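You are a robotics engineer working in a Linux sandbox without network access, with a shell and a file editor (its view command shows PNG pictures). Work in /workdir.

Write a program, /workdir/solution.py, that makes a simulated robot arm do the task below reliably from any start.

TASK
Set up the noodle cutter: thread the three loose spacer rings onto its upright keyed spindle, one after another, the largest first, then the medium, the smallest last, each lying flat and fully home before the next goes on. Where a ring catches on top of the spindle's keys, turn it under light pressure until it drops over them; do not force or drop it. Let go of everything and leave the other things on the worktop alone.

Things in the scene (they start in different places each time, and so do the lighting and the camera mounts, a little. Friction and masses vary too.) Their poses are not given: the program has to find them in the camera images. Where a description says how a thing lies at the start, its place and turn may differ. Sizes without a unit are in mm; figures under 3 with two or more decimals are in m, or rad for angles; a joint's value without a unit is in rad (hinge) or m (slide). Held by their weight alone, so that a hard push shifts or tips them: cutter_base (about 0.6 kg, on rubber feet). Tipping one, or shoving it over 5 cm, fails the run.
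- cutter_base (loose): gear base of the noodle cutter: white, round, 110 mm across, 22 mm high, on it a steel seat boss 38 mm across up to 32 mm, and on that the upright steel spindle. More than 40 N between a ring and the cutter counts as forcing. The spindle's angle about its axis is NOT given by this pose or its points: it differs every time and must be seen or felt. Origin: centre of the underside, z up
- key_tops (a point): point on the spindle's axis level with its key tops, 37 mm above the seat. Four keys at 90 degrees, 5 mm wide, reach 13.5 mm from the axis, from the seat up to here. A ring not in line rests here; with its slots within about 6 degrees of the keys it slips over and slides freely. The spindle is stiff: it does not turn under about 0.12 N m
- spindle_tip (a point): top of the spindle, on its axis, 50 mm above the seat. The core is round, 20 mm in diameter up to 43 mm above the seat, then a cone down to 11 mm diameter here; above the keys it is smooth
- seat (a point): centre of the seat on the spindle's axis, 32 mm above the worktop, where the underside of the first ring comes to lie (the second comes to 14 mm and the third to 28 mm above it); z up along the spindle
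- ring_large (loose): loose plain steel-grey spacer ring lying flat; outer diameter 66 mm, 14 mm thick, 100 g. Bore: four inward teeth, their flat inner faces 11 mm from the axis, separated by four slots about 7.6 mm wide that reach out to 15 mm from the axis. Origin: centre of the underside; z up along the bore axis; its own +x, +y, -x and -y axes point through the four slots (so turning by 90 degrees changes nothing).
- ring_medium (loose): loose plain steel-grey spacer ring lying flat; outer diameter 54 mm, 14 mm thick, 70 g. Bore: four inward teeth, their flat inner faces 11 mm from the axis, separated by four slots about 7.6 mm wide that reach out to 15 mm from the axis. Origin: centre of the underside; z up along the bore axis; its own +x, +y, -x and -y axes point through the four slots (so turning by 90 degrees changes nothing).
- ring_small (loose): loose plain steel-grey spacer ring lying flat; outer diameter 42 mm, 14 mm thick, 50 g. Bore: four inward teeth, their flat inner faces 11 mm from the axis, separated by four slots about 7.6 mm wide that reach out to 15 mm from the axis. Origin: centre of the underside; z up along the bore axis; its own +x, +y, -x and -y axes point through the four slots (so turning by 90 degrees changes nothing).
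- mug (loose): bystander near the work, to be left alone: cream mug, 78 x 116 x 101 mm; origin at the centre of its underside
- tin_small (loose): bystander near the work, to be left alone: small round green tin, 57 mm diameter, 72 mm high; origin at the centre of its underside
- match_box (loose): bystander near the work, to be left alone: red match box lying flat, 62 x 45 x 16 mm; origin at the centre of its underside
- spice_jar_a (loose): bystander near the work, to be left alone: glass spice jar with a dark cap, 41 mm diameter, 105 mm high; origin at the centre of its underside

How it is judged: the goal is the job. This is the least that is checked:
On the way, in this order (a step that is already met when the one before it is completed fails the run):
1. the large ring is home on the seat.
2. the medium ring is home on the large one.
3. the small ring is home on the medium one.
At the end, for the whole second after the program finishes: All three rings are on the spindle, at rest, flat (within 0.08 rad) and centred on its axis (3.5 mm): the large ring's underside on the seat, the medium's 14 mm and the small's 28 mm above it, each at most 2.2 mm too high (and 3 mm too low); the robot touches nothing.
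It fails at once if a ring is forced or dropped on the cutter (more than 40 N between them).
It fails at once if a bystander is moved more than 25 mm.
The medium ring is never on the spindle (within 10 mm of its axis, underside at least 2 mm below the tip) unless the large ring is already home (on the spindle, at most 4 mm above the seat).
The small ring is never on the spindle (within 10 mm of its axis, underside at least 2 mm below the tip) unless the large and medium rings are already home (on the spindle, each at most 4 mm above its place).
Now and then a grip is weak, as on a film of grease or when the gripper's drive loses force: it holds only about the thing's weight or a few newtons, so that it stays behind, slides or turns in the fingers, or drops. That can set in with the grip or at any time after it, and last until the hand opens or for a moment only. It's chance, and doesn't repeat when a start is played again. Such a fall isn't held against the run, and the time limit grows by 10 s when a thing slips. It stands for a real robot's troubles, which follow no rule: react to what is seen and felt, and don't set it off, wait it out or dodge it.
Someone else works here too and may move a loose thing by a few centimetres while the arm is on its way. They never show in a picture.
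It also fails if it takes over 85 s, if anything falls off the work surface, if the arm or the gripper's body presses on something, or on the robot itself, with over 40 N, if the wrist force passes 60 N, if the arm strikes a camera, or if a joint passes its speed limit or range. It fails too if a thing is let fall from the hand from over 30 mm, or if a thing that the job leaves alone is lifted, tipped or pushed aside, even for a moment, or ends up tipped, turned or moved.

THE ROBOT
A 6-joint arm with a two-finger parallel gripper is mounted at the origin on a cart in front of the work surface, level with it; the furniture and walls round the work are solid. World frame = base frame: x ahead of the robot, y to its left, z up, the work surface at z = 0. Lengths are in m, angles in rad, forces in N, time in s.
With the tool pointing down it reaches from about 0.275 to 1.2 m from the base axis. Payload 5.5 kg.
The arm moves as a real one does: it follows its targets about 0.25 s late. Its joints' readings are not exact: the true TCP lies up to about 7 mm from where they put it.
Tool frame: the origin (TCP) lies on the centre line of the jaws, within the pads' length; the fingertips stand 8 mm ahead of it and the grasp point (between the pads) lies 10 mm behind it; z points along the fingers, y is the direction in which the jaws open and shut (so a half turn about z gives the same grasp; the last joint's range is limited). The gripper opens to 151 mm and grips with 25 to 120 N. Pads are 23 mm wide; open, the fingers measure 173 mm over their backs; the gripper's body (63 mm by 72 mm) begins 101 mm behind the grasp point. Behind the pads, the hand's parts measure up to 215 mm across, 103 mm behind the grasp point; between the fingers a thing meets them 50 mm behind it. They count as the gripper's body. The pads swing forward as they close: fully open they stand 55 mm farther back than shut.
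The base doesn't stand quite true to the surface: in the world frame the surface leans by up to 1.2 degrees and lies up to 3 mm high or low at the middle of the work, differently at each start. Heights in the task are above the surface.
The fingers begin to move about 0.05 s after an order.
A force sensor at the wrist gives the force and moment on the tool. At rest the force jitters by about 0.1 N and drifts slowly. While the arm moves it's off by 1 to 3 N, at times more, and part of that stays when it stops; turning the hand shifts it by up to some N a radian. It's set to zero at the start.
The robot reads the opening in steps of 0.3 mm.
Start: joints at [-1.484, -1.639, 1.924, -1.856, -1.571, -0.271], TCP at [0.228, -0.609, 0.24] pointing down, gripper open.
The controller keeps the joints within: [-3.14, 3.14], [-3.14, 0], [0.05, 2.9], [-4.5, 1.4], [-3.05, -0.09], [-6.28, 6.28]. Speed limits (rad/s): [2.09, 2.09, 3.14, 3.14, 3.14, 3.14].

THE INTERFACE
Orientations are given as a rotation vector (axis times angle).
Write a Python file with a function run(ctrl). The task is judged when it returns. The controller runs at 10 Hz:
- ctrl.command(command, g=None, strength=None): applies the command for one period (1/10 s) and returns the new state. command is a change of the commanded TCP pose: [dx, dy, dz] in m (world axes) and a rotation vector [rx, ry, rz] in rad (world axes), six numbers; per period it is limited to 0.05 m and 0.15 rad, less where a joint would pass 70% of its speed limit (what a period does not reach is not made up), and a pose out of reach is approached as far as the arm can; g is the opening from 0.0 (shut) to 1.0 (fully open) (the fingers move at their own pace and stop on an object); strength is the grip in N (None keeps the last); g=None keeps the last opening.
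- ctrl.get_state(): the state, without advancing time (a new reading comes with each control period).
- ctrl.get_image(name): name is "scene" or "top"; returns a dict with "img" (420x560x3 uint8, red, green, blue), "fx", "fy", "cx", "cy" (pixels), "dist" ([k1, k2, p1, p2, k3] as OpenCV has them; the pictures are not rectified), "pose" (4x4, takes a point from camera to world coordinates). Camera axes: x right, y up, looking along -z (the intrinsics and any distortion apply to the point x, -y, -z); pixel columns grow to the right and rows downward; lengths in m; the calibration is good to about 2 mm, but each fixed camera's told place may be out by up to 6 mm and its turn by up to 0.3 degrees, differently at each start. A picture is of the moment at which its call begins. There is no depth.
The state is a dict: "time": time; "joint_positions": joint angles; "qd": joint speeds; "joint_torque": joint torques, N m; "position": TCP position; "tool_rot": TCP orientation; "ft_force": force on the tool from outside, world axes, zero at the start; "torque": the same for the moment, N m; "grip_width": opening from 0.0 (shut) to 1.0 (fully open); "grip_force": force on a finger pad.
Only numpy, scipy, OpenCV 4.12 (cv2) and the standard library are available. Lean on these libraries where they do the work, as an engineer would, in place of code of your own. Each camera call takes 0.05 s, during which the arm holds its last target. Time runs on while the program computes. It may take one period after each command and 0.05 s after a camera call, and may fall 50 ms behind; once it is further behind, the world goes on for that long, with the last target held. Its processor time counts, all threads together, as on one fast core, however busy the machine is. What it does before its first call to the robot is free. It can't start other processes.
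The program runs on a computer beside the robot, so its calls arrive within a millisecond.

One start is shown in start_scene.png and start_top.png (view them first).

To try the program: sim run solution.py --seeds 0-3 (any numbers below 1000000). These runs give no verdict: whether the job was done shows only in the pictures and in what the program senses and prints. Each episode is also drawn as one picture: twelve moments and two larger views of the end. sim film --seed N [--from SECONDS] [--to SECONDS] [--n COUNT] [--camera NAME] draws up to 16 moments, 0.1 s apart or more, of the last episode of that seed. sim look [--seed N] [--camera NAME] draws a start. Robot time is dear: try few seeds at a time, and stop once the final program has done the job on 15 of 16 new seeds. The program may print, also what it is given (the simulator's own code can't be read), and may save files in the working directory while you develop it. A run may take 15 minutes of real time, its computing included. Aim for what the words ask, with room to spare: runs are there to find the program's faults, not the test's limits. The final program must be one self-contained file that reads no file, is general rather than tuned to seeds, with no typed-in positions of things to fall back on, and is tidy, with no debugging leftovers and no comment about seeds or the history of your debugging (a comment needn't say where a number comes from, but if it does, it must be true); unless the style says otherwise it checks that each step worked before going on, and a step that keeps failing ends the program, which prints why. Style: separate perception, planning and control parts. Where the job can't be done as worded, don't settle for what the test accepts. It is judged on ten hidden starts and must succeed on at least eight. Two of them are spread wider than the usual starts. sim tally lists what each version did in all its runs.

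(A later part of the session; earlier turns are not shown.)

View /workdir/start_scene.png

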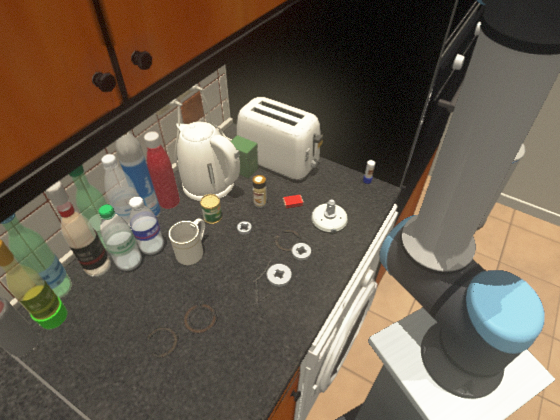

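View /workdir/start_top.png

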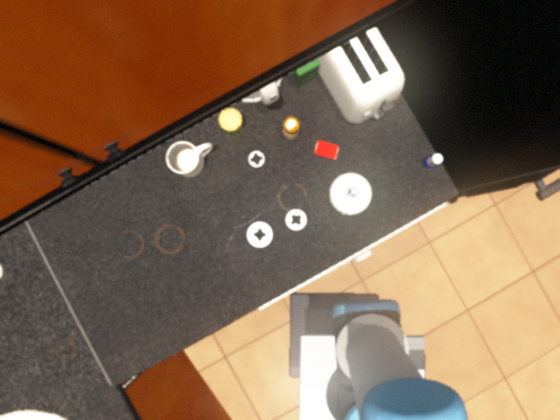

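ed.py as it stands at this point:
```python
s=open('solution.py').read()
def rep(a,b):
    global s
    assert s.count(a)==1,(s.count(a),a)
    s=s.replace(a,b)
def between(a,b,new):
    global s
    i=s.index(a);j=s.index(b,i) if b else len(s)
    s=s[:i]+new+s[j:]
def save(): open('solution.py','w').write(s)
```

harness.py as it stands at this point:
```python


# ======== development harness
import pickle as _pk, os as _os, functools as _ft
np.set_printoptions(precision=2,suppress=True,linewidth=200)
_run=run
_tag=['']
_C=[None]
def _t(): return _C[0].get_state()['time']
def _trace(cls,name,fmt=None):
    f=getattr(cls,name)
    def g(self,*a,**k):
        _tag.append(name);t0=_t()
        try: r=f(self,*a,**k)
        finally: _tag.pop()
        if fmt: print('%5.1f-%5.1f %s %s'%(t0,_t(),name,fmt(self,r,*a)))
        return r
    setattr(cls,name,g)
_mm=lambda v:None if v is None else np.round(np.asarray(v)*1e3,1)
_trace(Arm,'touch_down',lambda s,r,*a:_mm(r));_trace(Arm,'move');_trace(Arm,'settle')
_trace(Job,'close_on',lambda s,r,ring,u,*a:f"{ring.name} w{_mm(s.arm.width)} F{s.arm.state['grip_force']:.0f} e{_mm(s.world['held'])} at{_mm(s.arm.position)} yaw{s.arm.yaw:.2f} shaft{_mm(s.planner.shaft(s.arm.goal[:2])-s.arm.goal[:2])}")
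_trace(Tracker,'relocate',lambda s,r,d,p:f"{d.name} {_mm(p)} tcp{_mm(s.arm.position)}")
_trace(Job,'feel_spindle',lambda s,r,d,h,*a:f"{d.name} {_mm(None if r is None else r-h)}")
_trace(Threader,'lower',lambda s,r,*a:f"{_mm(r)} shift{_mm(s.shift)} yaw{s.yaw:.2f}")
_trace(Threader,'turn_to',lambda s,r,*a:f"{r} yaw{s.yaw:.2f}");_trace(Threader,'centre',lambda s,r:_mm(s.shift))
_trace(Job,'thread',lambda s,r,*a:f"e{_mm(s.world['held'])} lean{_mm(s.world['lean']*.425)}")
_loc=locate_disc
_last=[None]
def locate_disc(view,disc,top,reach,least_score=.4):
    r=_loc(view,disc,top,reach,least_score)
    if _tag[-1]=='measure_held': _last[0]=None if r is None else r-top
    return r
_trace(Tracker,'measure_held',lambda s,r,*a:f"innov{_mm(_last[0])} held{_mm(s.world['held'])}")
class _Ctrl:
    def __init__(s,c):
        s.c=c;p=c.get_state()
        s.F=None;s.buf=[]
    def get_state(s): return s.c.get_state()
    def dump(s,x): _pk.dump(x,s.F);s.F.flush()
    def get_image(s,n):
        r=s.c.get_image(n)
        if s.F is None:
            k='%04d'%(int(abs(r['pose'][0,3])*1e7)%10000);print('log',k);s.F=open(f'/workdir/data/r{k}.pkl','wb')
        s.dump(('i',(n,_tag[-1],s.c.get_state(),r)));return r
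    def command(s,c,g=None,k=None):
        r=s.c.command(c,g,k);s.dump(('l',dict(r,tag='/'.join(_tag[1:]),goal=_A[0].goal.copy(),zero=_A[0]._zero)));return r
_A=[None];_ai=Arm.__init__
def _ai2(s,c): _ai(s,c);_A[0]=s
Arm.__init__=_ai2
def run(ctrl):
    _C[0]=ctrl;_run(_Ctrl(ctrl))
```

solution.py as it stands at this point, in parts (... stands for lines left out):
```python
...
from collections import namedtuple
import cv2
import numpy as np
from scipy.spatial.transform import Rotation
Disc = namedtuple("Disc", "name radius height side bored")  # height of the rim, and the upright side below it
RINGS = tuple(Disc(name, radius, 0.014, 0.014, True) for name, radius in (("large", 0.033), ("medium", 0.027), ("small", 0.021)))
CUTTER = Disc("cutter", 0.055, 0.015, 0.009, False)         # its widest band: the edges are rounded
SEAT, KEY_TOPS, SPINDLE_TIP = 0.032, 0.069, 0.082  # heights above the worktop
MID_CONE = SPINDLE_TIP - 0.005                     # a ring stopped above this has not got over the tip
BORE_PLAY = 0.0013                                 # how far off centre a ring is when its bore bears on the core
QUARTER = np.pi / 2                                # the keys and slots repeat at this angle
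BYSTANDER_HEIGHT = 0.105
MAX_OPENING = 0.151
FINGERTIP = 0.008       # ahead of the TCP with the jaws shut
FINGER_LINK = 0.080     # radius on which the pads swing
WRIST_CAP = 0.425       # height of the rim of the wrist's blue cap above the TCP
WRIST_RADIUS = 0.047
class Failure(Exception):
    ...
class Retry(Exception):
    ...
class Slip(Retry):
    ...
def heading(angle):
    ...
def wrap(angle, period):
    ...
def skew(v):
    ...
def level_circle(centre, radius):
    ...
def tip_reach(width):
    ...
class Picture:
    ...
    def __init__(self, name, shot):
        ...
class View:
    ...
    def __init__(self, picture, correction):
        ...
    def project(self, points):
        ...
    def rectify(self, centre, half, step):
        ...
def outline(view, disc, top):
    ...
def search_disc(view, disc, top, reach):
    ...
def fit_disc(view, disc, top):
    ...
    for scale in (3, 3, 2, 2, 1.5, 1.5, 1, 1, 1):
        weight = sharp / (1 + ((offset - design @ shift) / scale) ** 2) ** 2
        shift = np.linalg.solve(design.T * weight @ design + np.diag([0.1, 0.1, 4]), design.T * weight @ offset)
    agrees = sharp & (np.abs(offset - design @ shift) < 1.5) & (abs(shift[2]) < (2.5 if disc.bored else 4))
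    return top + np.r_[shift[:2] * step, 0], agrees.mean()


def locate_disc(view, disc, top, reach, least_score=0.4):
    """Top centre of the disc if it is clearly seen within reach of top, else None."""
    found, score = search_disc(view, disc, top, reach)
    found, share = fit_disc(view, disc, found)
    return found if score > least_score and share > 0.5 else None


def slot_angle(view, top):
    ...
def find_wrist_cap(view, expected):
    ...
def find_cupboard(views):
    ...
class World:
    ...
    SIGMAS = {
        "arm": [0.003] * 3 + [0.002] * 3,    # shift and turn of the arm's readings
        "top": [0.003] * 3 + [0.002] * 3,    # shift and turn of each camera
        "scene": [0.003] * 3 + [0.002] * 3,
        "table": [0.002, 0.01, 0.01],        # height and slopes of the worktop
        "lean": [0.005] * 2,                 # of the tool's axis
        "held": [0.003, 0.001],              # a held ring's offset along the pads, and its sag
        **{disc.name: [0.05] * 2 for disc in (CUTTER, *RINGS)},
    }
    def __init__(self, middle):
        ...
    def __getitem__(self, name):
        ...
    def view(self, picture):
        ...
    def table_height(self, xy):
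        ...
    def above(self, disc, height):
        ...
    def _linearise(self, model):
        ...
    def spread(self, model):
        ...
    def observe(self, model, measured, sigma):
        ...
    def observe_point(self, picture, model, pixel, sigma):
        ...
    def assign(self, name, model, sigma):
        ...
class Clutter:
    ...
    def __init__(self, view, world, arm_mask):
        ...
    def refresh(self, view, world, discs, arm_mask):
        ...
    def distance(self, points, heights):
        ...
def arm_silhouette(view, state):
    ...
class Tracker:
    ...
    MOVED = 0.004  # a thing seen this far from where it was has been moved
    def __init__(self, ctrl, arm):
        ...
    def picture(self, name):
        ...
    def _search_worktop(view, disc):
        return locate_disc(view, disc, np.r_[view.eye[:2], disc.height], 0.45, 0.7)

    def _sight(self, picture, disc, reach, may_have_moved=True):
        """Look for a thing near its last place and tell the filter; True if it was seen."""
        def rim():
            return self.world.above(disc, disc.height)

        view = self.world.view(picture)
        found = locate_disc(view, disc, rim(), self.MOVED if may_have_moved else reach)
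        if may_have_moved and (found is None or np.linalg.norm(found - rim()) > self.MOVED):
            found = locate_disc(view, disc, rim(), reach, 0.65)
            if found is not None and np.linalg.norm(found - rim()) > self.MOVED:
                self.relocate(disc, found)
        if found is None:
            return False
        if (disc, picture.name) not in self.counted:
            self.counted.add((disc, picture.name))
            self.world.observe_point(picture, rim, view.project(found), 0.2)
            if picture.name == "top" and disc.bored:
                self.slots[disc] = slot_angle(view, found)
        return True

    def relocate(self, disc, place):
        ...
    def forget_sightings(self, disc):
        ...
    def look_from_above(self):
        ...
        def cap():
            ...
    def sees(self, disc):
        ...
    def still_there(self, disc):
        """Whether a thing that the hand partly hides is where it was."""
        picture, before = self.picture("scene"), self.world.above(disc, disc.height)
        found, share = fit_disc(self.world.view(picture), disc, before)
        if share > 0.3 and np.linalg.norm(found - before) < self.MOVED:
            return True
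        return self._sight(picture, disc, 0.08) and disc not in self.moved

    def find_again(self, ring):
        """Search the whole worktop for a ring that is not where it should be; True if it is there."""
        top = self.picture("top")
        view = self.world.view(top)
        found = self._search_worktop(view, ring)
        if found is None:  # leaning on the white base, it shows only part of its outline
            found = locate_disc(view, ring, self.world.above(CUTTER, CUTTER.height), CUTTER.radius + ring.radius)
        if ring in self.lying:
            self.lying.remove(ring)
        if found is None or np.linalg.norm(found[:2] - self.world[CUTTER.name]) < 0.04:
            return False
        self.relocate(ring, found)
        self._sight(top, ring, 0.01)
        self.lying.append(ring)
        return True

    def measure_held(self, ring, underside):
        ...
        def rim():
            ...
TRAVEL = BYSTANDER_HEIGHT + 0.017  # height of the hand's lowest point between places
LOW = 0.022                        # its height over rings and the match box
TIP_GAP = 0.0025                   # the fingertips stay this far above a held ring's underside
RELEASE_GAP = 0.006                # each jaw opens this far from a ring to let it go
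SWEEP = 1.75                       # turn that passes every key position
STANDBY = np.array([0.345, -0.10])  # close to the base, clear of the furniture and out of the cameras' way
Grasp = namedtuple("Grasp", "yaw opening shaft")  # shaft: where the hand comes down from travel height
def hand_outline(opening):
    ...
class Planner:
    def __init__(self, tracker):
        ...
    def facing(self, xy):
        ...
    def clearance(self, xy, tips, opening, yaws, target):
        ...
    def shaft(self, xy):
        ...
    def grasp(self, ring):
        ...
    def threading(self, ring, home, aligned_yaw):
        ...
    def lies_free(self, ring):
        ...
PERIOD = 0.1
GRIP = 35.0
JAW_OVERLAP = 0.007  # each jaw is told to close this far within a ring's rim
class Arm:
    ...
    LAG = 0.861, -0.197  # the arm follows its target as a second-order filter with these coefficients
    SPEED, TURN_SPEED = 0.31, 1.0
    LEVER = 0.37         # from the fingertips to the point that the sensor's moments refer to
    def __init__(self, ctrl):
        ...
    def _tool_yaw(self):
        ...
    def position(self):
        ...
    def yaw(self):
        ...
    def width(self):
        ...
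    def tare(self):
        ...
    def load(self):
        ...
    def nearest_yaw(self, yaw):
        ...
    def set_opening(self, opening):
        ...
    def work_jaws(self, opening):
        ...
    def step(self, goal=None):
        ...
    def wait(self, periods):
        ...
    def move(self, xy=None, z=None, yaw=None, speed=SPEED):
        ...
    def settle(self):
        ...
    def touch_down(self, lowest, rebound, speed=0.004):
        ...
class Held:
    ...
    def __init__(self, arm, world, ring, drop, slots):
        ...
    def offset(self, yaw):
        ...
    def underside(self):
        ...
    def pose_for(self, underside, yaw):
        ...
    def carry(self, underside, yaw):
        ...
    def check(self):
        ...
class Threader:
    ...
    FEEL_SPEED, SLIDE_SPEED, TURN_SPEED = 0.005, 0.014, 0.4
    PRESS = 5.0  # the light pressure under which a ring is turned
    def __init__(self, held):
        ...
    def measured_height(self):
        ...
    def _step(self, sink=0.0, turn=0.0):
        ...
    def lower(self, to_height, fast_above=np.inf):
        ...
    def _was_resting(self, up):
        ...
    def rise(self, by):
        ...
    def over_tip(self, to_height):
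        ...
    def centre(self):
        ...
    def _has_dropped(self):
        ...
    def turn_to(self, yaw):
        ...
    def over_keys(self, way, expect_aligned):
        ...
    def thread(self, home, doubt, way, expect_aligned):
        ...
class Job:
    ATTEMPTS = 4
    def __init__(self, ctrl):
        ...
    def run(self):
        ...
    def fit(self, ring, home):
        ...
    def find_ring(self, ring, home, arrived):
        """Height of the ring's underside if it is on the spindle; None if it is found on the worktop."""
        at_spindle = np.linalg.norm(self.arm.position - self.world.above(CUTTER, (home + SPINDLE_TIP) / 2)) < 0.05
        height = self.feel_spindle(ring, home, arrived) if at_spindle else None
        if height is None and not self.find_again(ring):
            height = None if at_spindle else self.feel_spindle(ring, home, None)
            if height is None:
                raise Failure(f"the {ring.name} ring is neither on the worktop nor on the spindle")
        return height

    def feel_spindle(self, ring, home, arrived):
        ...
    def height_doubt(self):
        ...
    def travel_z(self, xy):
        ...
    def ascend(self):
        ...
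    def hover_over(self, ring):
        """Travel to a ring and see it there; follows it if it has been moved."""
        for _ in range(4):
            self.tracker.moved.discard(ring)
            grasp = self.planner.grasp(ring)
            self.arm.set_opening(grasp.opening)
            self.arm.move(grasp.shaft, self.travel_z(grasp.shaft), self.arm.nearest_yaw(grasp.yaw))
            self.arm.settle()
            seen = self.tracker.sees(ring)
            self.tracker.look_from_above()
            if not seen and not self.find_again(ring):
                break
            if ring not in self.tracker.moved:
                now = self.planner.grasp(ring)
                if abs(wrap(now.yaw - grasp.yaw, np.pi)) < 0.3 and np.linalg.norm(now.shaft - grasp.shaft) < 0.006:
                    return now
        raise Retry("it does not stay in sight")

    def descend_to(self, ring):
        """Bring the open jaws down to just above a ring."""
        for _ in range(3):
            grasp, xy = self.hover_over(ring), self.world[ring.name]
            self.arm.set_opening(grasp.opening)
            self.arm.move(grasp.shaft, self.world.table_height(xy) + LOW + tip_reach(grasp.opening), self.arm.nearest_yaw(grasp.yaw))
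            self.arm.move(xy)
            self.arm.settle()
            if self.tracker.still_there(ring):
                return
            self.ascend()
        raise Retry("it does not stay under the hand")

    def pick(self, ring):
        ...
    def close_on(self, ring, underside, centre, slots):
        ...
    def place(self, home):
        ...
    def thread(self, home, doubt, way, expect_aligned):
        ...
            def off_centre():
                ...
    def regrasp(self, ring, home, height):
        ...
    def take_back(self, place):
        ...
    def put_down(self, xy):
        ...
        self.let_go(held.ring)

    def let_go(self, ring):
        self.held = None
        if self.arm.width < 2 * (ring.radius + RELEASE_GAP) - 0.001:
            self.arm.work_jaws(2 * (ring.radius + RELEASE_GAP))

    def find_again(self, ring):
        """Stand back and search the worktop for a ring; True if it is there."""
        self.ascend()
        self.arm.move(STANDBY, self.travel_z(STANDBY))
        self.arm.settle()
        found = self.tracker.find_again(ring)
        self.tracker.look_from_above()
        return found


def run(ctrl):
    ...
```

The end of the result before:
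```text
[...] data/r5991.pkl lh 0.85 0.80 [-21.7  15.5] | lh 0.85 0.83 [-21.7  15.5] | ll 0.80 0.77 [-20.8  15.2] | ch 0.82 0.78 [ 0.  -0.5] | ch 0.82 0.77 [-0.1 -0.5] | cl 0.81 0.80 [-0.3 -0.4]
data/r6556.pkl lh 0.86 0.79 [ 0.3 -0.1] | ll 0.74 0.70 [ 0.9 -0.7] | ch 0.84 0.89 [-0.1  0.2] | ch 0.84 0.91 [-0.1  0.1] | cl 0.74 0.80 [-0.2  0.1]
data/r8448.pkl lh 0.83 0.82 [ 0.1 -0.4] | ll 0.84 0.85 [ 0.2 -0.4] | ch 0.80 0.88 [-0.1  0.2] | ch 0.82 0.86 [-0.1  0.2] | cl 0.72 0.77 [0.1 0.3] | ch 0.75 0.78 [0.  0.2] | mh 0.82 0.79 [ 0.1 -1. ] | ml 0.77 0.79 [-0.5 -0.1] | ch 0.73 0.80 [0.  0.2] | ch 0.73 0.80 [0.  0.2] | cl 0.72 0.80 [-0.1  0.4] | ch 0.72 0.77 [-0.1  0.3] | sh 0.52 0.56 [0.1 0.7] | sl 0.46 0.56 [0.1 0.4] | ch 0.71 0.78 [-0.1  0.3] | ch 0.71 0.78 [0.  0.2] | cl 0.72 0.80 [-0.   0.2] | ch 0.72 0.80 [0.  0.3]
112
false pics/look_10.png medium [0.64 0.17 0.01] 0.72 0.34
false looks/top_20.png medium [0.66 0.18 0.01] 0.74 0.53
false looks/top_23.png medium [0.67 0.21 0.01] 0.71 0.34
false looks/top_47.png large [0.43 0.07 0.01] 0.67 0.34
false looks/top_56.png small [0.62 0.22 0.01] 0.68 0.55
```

```bash
cd /workdir; python3 - <<'E'
from ed import *
rep("reach, least_score=0.4):","reach, least_score=0.35, least_share=0.42):")
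rep("share > 0.5 else","share > least_share else")
rep("disc.height], 0.45, 0.7)","disc.height], 0.45, 0.7, 0.7 if disc.bored else 0.4)")
rep("reach, 0.65)","reach, 0.65 if disc.bored else 0.5, 0.55)")
between('    def find_again(self, ring):\n        """Search','        if ring in self.lying:','''    def find_again(self, ring, on_base):
        """Search the worktop, or the cutter's base, for a ring that is not where it should be; True if it is there."""
        top = self.picture("top")
        view = self.world.view(top)
        if on_base:  # against the white it shows only part of its outline
            found = locate_disc(view, ring, self.world.above(CUTTER, CUTTER.height), CUTTER.radius + ring.radius, 0.3, 0.3)
        else:
            found = self._search_worktop(view, ring)
''')
rep('''        self.relocate(ring, found)
        self._sight(top, ring, 0.01)
''','''        self.relocate(ring, found)
        if on_base:  # a tilted ring would mislead the calibration
            self.counted |= {(ring, "top"), (ring, "scene")}
        else:
            self._sight(top, ring, 0.01)
''')
rep('''            if height is None:
                raise Failure(f"the {ring.name} ring is neither on the worktop nor on the spindle")''',
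'''            if height is None and not self.find_again(ring, on_base=True):
                raise Failure(f"the {ring.name} ring is not found on the worktop or the cutter")''')
rep('''    def find_again(self, ring):
        """Stand back and search the worktop for a ring; True if it is there."""''','''    def find_again(self, ring, on_base=False):
        """Stand back and search for a ring; True if it is found."""''')
rep("self.tracker.find_again(ring)","self.tracker.find_again(ring, on_base)")
rep("            seen = self.tracker.sees(ring)\n","            seen = not self.planner.lies_free(ring) or self.tracker.sees(ring)\n")
rep("            if self.tracker.still_there(ring):\n","            if not self.planner.lies_free(ring) or self.tracker.still_there(ring):\n")
save()
h=open('harness.py').read()
h=h.replace("def locate_disc(view,disc,top,reach,least_score=.4):\n    r=_loc(view,disc,top,reach,least_score)","def locate_disc(view,disc,top,*a):\n    r=_loc(view,disc,top,*a)")
open('harness.py','w').write(h)
E
cat solution.py harness.py > dev.py; sim run dev.py --seeds 100-105
```

```text
seed 100: ran (58.94 s, 0.09 s of it while the program computed)
  peaks (forces smoothed over 0.04 s; joint_speed as a share of its limit): {'wrist_N': 28.26, 'joint_speed': 0.43}
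  printed:
    log 9945
      6.3-  8.5 touch_down -1.3
      8.5-  8.9 close_on large w65.1 F36 e[-0.9  0. ] at[479.4 423.6   8.2] yaw-0.23 shaft[0. 0.]
     11.8- 11.9 measure_held innov[-0.9 -2.8  0. ] held[ 0.1 -0. ]
     12.8- 17.4 lower 68.7 shift[0. 0.] yaw-0.50
     17.8- 18.3 lower None shift[0.  0.5] yaw-0.66
     17.4- 18.3 turn_to True yaw-0.66
     18.3- 21.0 lower 32.8 shift[0.  0.5] yaw-0.66
     12.7- 21.0 thread e[-0.9 -0. ] lean[0.  0.5]
     21.9- 23.5 touch_down 53.6
     21.3- 23.5 feel_spindle large 0.1
     27.2- 28.4 touch_down 2.2
     28.4- 28.8 close_on medium w52.2 F35 e[-0.5  0. ] at[478.9 194.   10.4] yaw-0.56 shaft[0. 0.]
     30.9- 31.0 measure_held innov[ 0.2 -0.4  0. ] held[-0.5 -0. ]
     31.8- 35.9 lower None shift[0. 0.] yaw-0.86
     35.9- 37.9 lower 46.2 shift[0. 0.] yaw-0.86
     31.7- 37.9 thread e[-0.5 -0. ] lean[-0.1  0.4]
     38.8- 40.4 touch_down 69.5
     38.2- 40.4 feel_spindle medium 0.1
     43.7- 44.8 touch_down 4.8
     44.8- 46.0 close_on small w39.1 F36 e[-0.4  0. ] at[529.3 102.5  11.8] yaw-0.63 shaft[0. 0.]
     47.8- 47.9 measure_held innov[ 1.5 -1.5  0. ] held[-0.1 -0.1]
     49.3- 53.6 lower None shift[2.2 1.7] yaw-1.50
     53.6- 54.6 lower 60.4 shift[2.2 1.7] yaw-1.50
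     49.2- 54.6 thread e[ 3.3 -0.1] lean[ 1.4 -0.8]
     55.5- 57.1 touch_down 84.9
     54.9- 57.1 feel_spindle small 0.3
    All three rings are home.
seed 101: ran (57.42 s, 0.17 s of it while the program computed)
  peaks (forces smoothed over 0.04 s; joint_speed as a share of its limit): {'wrist_N': 18.15, 'joint_speed': 0.39}
  printed:
    log 1861
      5.7-  8.4 touch_down -3.8
      8.4-  8.8 close_on large w63.7 F36 e[-0.6  0. ] at[428.3 132.    5.3] yaw0.04 shaft[0. 0.]
     10.7- 10.8 measure_held innov[-0.9  3.1  0. ] held[-1.5  0. ]
     11.7- 17.1 lower None shift[-2.2  1.2] yaw-0.38
     17.1- 19.9 lower 34.4 shift[-2.   1.1] yaw-0.38
     11.6- 19.9 thread e[-0.9  0.1] lean[-0.9  0. ]
     20.8- 22.9 touch_down 55.7
     20.2- 22.9 feel_spindle large 0.2
     26.7- 28.0 touch_down -0.8
     28.0- 28.4 close_on medium w52.0 F35 e[-0.8  0. ] at[469.6 341.4   7.3] yaw-0.35 shaft[0. 0.]
     30.7- 30.8 measure_held innov[-0.4  0.7  0. ] held[-1.  0.]
     32.1- 36.2 lower None shift[0. 0.] yaw0.01
     36.2- 38.2 lower 46.3 shift[-0.2 -0.7] yaw0.01
     32.0- 38.2 thread e[-0.3  0. ] lean[-0.7 -0.4]
     39.1- 40.7 touch_down 71.6
     38.5- 40.7 feel_spindle medium 0.2
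     44.1- 45.0 touch_down 3.3
     45.0- 45.4 close_on small w40.2 F35 e[-0.4  0. ] at[482.  209.5  10.2] yaw-0.52 shaft[0. 0.]
     47.3- 47.4 measure_held innov[-0.3  0.6  0. ] held[-0.6  0. ]
     48.2- 52.1 lower None shift[0.1 0.5] yaw-0.71
     52.1- 53.1 lower 60.2 shift[0.2 0.7] yaw-0.71
     48.1- 53.1 thread e[-0.  0.] lean[-0.5 -0.4]
     54.0- 55.6 touch_down 87.0
     53.4- 55.6 feel_spindle small 0.2
    All three rings are home.
seed 102: ran (57.94 s, 0.09 s of it while the program computed)
  peaks (forces smoothed over 0.04 s; joint_speed as a share of its limit): {'wrist_N': 17.33, 'joint_speed': 0.39}; upsets: ['ring_large was moved 26 mm at 2.3 s']
  printed:
    log 1965
      2.5-  2.5 relocate large [428.7 101.4  12.7] tcp[ 345.2 -100.3  131.1]
      5.4-  7.8 touch_down -4.1
      7.8-  8.2 close_on large w64.8 F36 e[-0.8  0. ] at[429.6 101.1   5.1] yaw-0.67 shaft[0. 0.]
     10.1- 10.2 measure_held innov[1.4 0.6 0. ] held[-0.8 -0. ]
     11.1- 16.3 lower None shift[-0.8 -0.9] yaw-0.38
     16.3- 19.3 lower 33.2 shift[-0.8 -0.9] yaw-0.38
     11.0- 19.3 thread e[-0. -0.] lean[-0.1 -0.3]
     20.2- 21.7 touch_down 50.5
     19.6- 21.7 feel_spindle large 0.2
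     25.7- 27.0 touch_down 3.1
     27.0- 27.4 close_on medium w51.1 F37 e[-0.8  0. ] at[445.5 361.3  11. ] yaw-0.30 shaft[0. 0.]
     30.0- 30.1 measure_held innov[ 0.6 -0.9  0. ] held[-0.4 -0. ]
     31.5- 35.6 lower None shift[0. 0.] yaw0.06
     35.6- 37.6 lower 46.4 shift[0. 0.] yaw0.06
     31.4- 37.6 thread e[-0.4 -0. ] lean[ 0.  -0.5]
     38.5- 40.1 touch_down 66.3
     37.9- 40.1 feel_spindle medium 0.2
     44.0- 44.9 touch_down 4.4
     44.9- 45.3 close_on small w40.2 F35 e[-0.4  0. ] at[377.2 268.4  11.2] yaw-0.50 shaft[0. 0.]
     47.7- 47.8 measure_held innov[ 0.5 -0.4  0. ] held[-0.3 -0. ]
     48.7- 52.7 lower None shift[0. 0.] yaw-0.93
     52.7- 53.7 lower 60.2 shift[0. 0.] yaw-0.93
     48.6- 53.7 thread e[-0.3 -0. ] lean[-0.1 -0.7]
     54.6- 56.1 touch_down 81.8
     54.0- 56.1 feel_spindle small 0.3
    All three rings are home.
seed 103: ran (61.66 s, 0.11 s of it while the program computed)
  peaks (forces smoothed over 0.04 s; joint_speed as a share of its limit): {'wrist_N': 18.75, 'joint_speed': 0.38}; upsets: ['ring_large was moved 18 mm at 3.1 s']
  printed:
    log 1394
      4.3-  4.3 relocate large [445.4 185.7  14.3] tcp[446.  203.1 133.5]
      8.0- 10.8 touch_down -3.7
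     10.8- 11.2 close_on large w63.4 F36 e[0.1 0. ] at[448.1 185.8   5.6] yaw1.79 shaft[0. 0.]
     13.3- 13.3 measure_held innov[-2.2  2.6  0. ] held[-0.4  0.1]
     14.3- 18.2 lower 69.2 shift[-0.4 -0.9] yaw2.80
     18.9- 19.4 lower None shift[-0.4 -0.9] yaw2.52
     18.2- 19.4 turn_to True yaw2.52
     19.4- 22.3 lower 32.3 shift[-0.4 -0.9] yaw2.52
     14.2- 22.3 thread e[-0.6  0.1] lean[-0.4 -0.2]
     23.2- 24.8 touch_down 52.3
     22.6- 24.8 feel_spindle large 0.1
     28.5- 29.6 touch_down -0.3
     29.6- 30.0 close_on medium w51.1 F36 e[0.7 0. ] at[408.7 332.6   7.9] yaw2.74 shaft[0. 0.]
     32.3- 32.3 measure_held innov[-1.3  2.   0. ] held[0.9 0.1]
     33.3- 36.8 lower 69.1 shift[0. 0.] yaw2.80
     38.0- 38.5 lower None shift[-0.7 -0.2] yaw2.32
     36.8- 38.5 turn_to True yaw2.32
     38.5- 40.7 lower 46.3 shift[-0.1  0.3] yaw2.30
     33.2- 40.7 thread e[-0.8  0.1] lean[ 0.2 -1. ]
     41.6- 43.2 touch_down 68.3
     41.0- 43.2 feel_spindle medium 0.2
     47.0- 48.3 touch_down 4.9
     48.3- 48.7 close_on small w39.4 F36 e[0.5 0. ] at[603.3 278.   11.9] yaw2.69 shaft[-34.4 -19.8]
     51.3- 51.3 measure_held innov[-0.3  0.5  0. ] held[0.5 0. ]
     52.4- 56.3 lower None shift[0. 0.] yaw2.16
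     56.3- 57.4 lower 60.0 shift[-0.6  0.4] yaw2.16
     52.3- 57.4 thread e[0.3 0. ] lean[ 0.4 -1.1]
     58.3- 59.9 touch_down 83.6
     57.7- 59.9 feel_spindle small 0.1
    All three rings are home.
seed 104: ran (60.7 s, 0.15 s of it while the program computed)
  peaks (forces smoothed over 0.04 s; joint_speed as a share of its limit): {'wrist_N': 29.83, 'joint_speed': 0.41}
  printed:
    log 1314
      6.0-  8.3 touch_down -0.9
      8.3-  8.8 close_on large w64.8 F36 e[-0.8  0. ] at[524.8 266.3   8.6] yaw-0.35 shaft[0. 0.]
     11.1- 11.2 measure_held innov[ 2.  -2.9  0. ] held[-0.7 -0.1]
     12.5- 18.4 lower None shift[ 0.1 -2.4] yaw-0.17
     18.4- 21.8 lower 31.6 shift[ 0.1 -2.4] yaw-0.17
     12.4- 21.8 thread e[ 0.7 -0.1] lean[-0.1 -0.2]
     22.7- 24.2 touch_down 50.6
     22.1- 24.2 feel_spindle large 0.0
     28.4- 29.8 touch_down 2.6
     29.8- 30.1 close_on medium w51.1 F36 e[-0.2  0. ] at[402.9 220.5  10.8] yaw-1.28 shaft[0. 0.]
     32.5- 32.5 measure_held innov[-1.3  1.2  0. ] held[-0.3  0.1]
     33.9- 38.1 lower None shift[ 1.5 -0.4] yaw-1.48
     38.1- 40.2 lower 45.9 shift[ 1.5 -0.4] yaw-1.48
     33.8- 40.2 thread e[-0.  0.] lean[ 0.5 -0.7]
     41.1- 42.6 touch_down 66.5
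     40.5- 42.6 feel_spindle medium 0.1
     46.6- 47.5 touch_down 6.4
     47.5- 48.0 close_on small w39.1 F35 e[-0.4  0. ] at[451.4 295.4  13.3] yaw-0.44 shaft[0. 0.]
     50.5- 50.5 measure_held innov[ 1.2 -0.9  0. ] held[-0.1 -0.1]
     51.4- 55.4 lower None shift[0. 0.] yaw-0.89
     55.4- 56.4 lower 60.4 shift[0. 0.] yaw-0.89
     51.3- 56.4 thread e[-0.2 -0.1] lean[ 0.4 -0.7]
     57.3- 58.9 touch_down 81.9
     56.7- 58.9 feel_spindle small 0.2
    All three rings are home.
seed 105: ran (64.03 s, 0.17 s of it while the program computed)
  peaks (forces smoothed over 0.04 s; joint_speed as a share of its limit): {'wrist_N': 27.06, 'joint_speed': 0.43}; upsets: ['ring_large was moved 29 mm at 3.6 s']
  printed:
    log 7186
      4.5-  4.5 relocate large [454.8 303.3  14.2] tcp[432.4 283.6 133.5]
      7.0-  8.2 touch_down 1.9
      8.2-  8.6 close_on large w65.1 F36 e[-1.1  0. ] at[455.5 303.5  11.2] yaw-0.14 shaft[0. 0.]
     11.1- 11.2 measure_held innov[2.2 1.8 0. ] held[-2.1 -0. ]
     12.1- 16.8 lower 67.7 shift[ 1.  -0.2] yaw-0.97
     18.9- 19.5 lower None shift[2.2 0.2] yaw-1.81
     16.8- 19.5 turn_to True yaw-1.81
     19.5- 22.4 lower 30.8 shift[2.2 0.2] yaw-1.81
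     12.0- 22.4 thread e[-0.4 -0. ] lean[ 0.1 -0.9]
     23.3- 24.9 touch_down 56.9
     22.7- 24.9 feel_spindle large -0.0
     28.9- 30.0 touch_down 5.4
     30.0- 30.4 close_on medium w51.1 F37 e[-0.4  0. ] at[518.6 103.4  13.3] yaw-0.62 shaft[0. 0.]
     32.2- 32.3 measure_held innov[ 1.5 -0.6  0. ] held[-0.1 -0.1]
     33.3- 36.9 lower 68.8 shift[0. 0.] yaw-1.06
     39.2- 39.7 lower None shift[0.  0.1] yaw-1.96
     36.9- 39.7 turn_to True yaw-1.96
     39.7- 41.5 lower 46.1 shift[0.3 0.1] yaw-1.96
     33.2- 41.5 thread e[ 0.7 -0. ] lean[ 0.4 -1.5]
     42.4- 43.9 touch_down 72.8
     41.8- 43.9 feel_spindle medium 0.1
     48.3- 49.4 touch_down 8.3
     49.4- 49.8 close_on small w39.1 F36 e[0.4 0. ] at[516.2 343.8  15.2] yaw-3.45 shaft[0. 0.]
     53.8- 53.9 measure_held innov[0.8 0.2 0. ] held[ 0.5 -0. ]
     54.8- 58.7 lower None shift[0. 0.] yaw-0.44
     58.7- 59.8 lower 60.0 shift[0. 0.] yaw-0.44
     54.7- 59.8 thread e[ 0.1 -0. ] lean[ 0.6 -1.6]
     60.7- 62.2 touch_down 88.2
     60.1- 62.2 feel_spindle small 0.2
    All three rings are home.
seed 100 drawn, picture: /workdir/pics/film_22_100.png
seed 101 drawn, picture: /workdir/pics/film_22_101.png
seed 102 drawn, picture: /workdir/pics/film_22_102.png
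seed 103 drawn, picture: /workdir/pics/film_22_103.png
seed 104 drawn, picture: /workdir/pics/film_22_104.png
seed 105 drawn, picture: /workdir/pics/film_22_105.png
6 run
```

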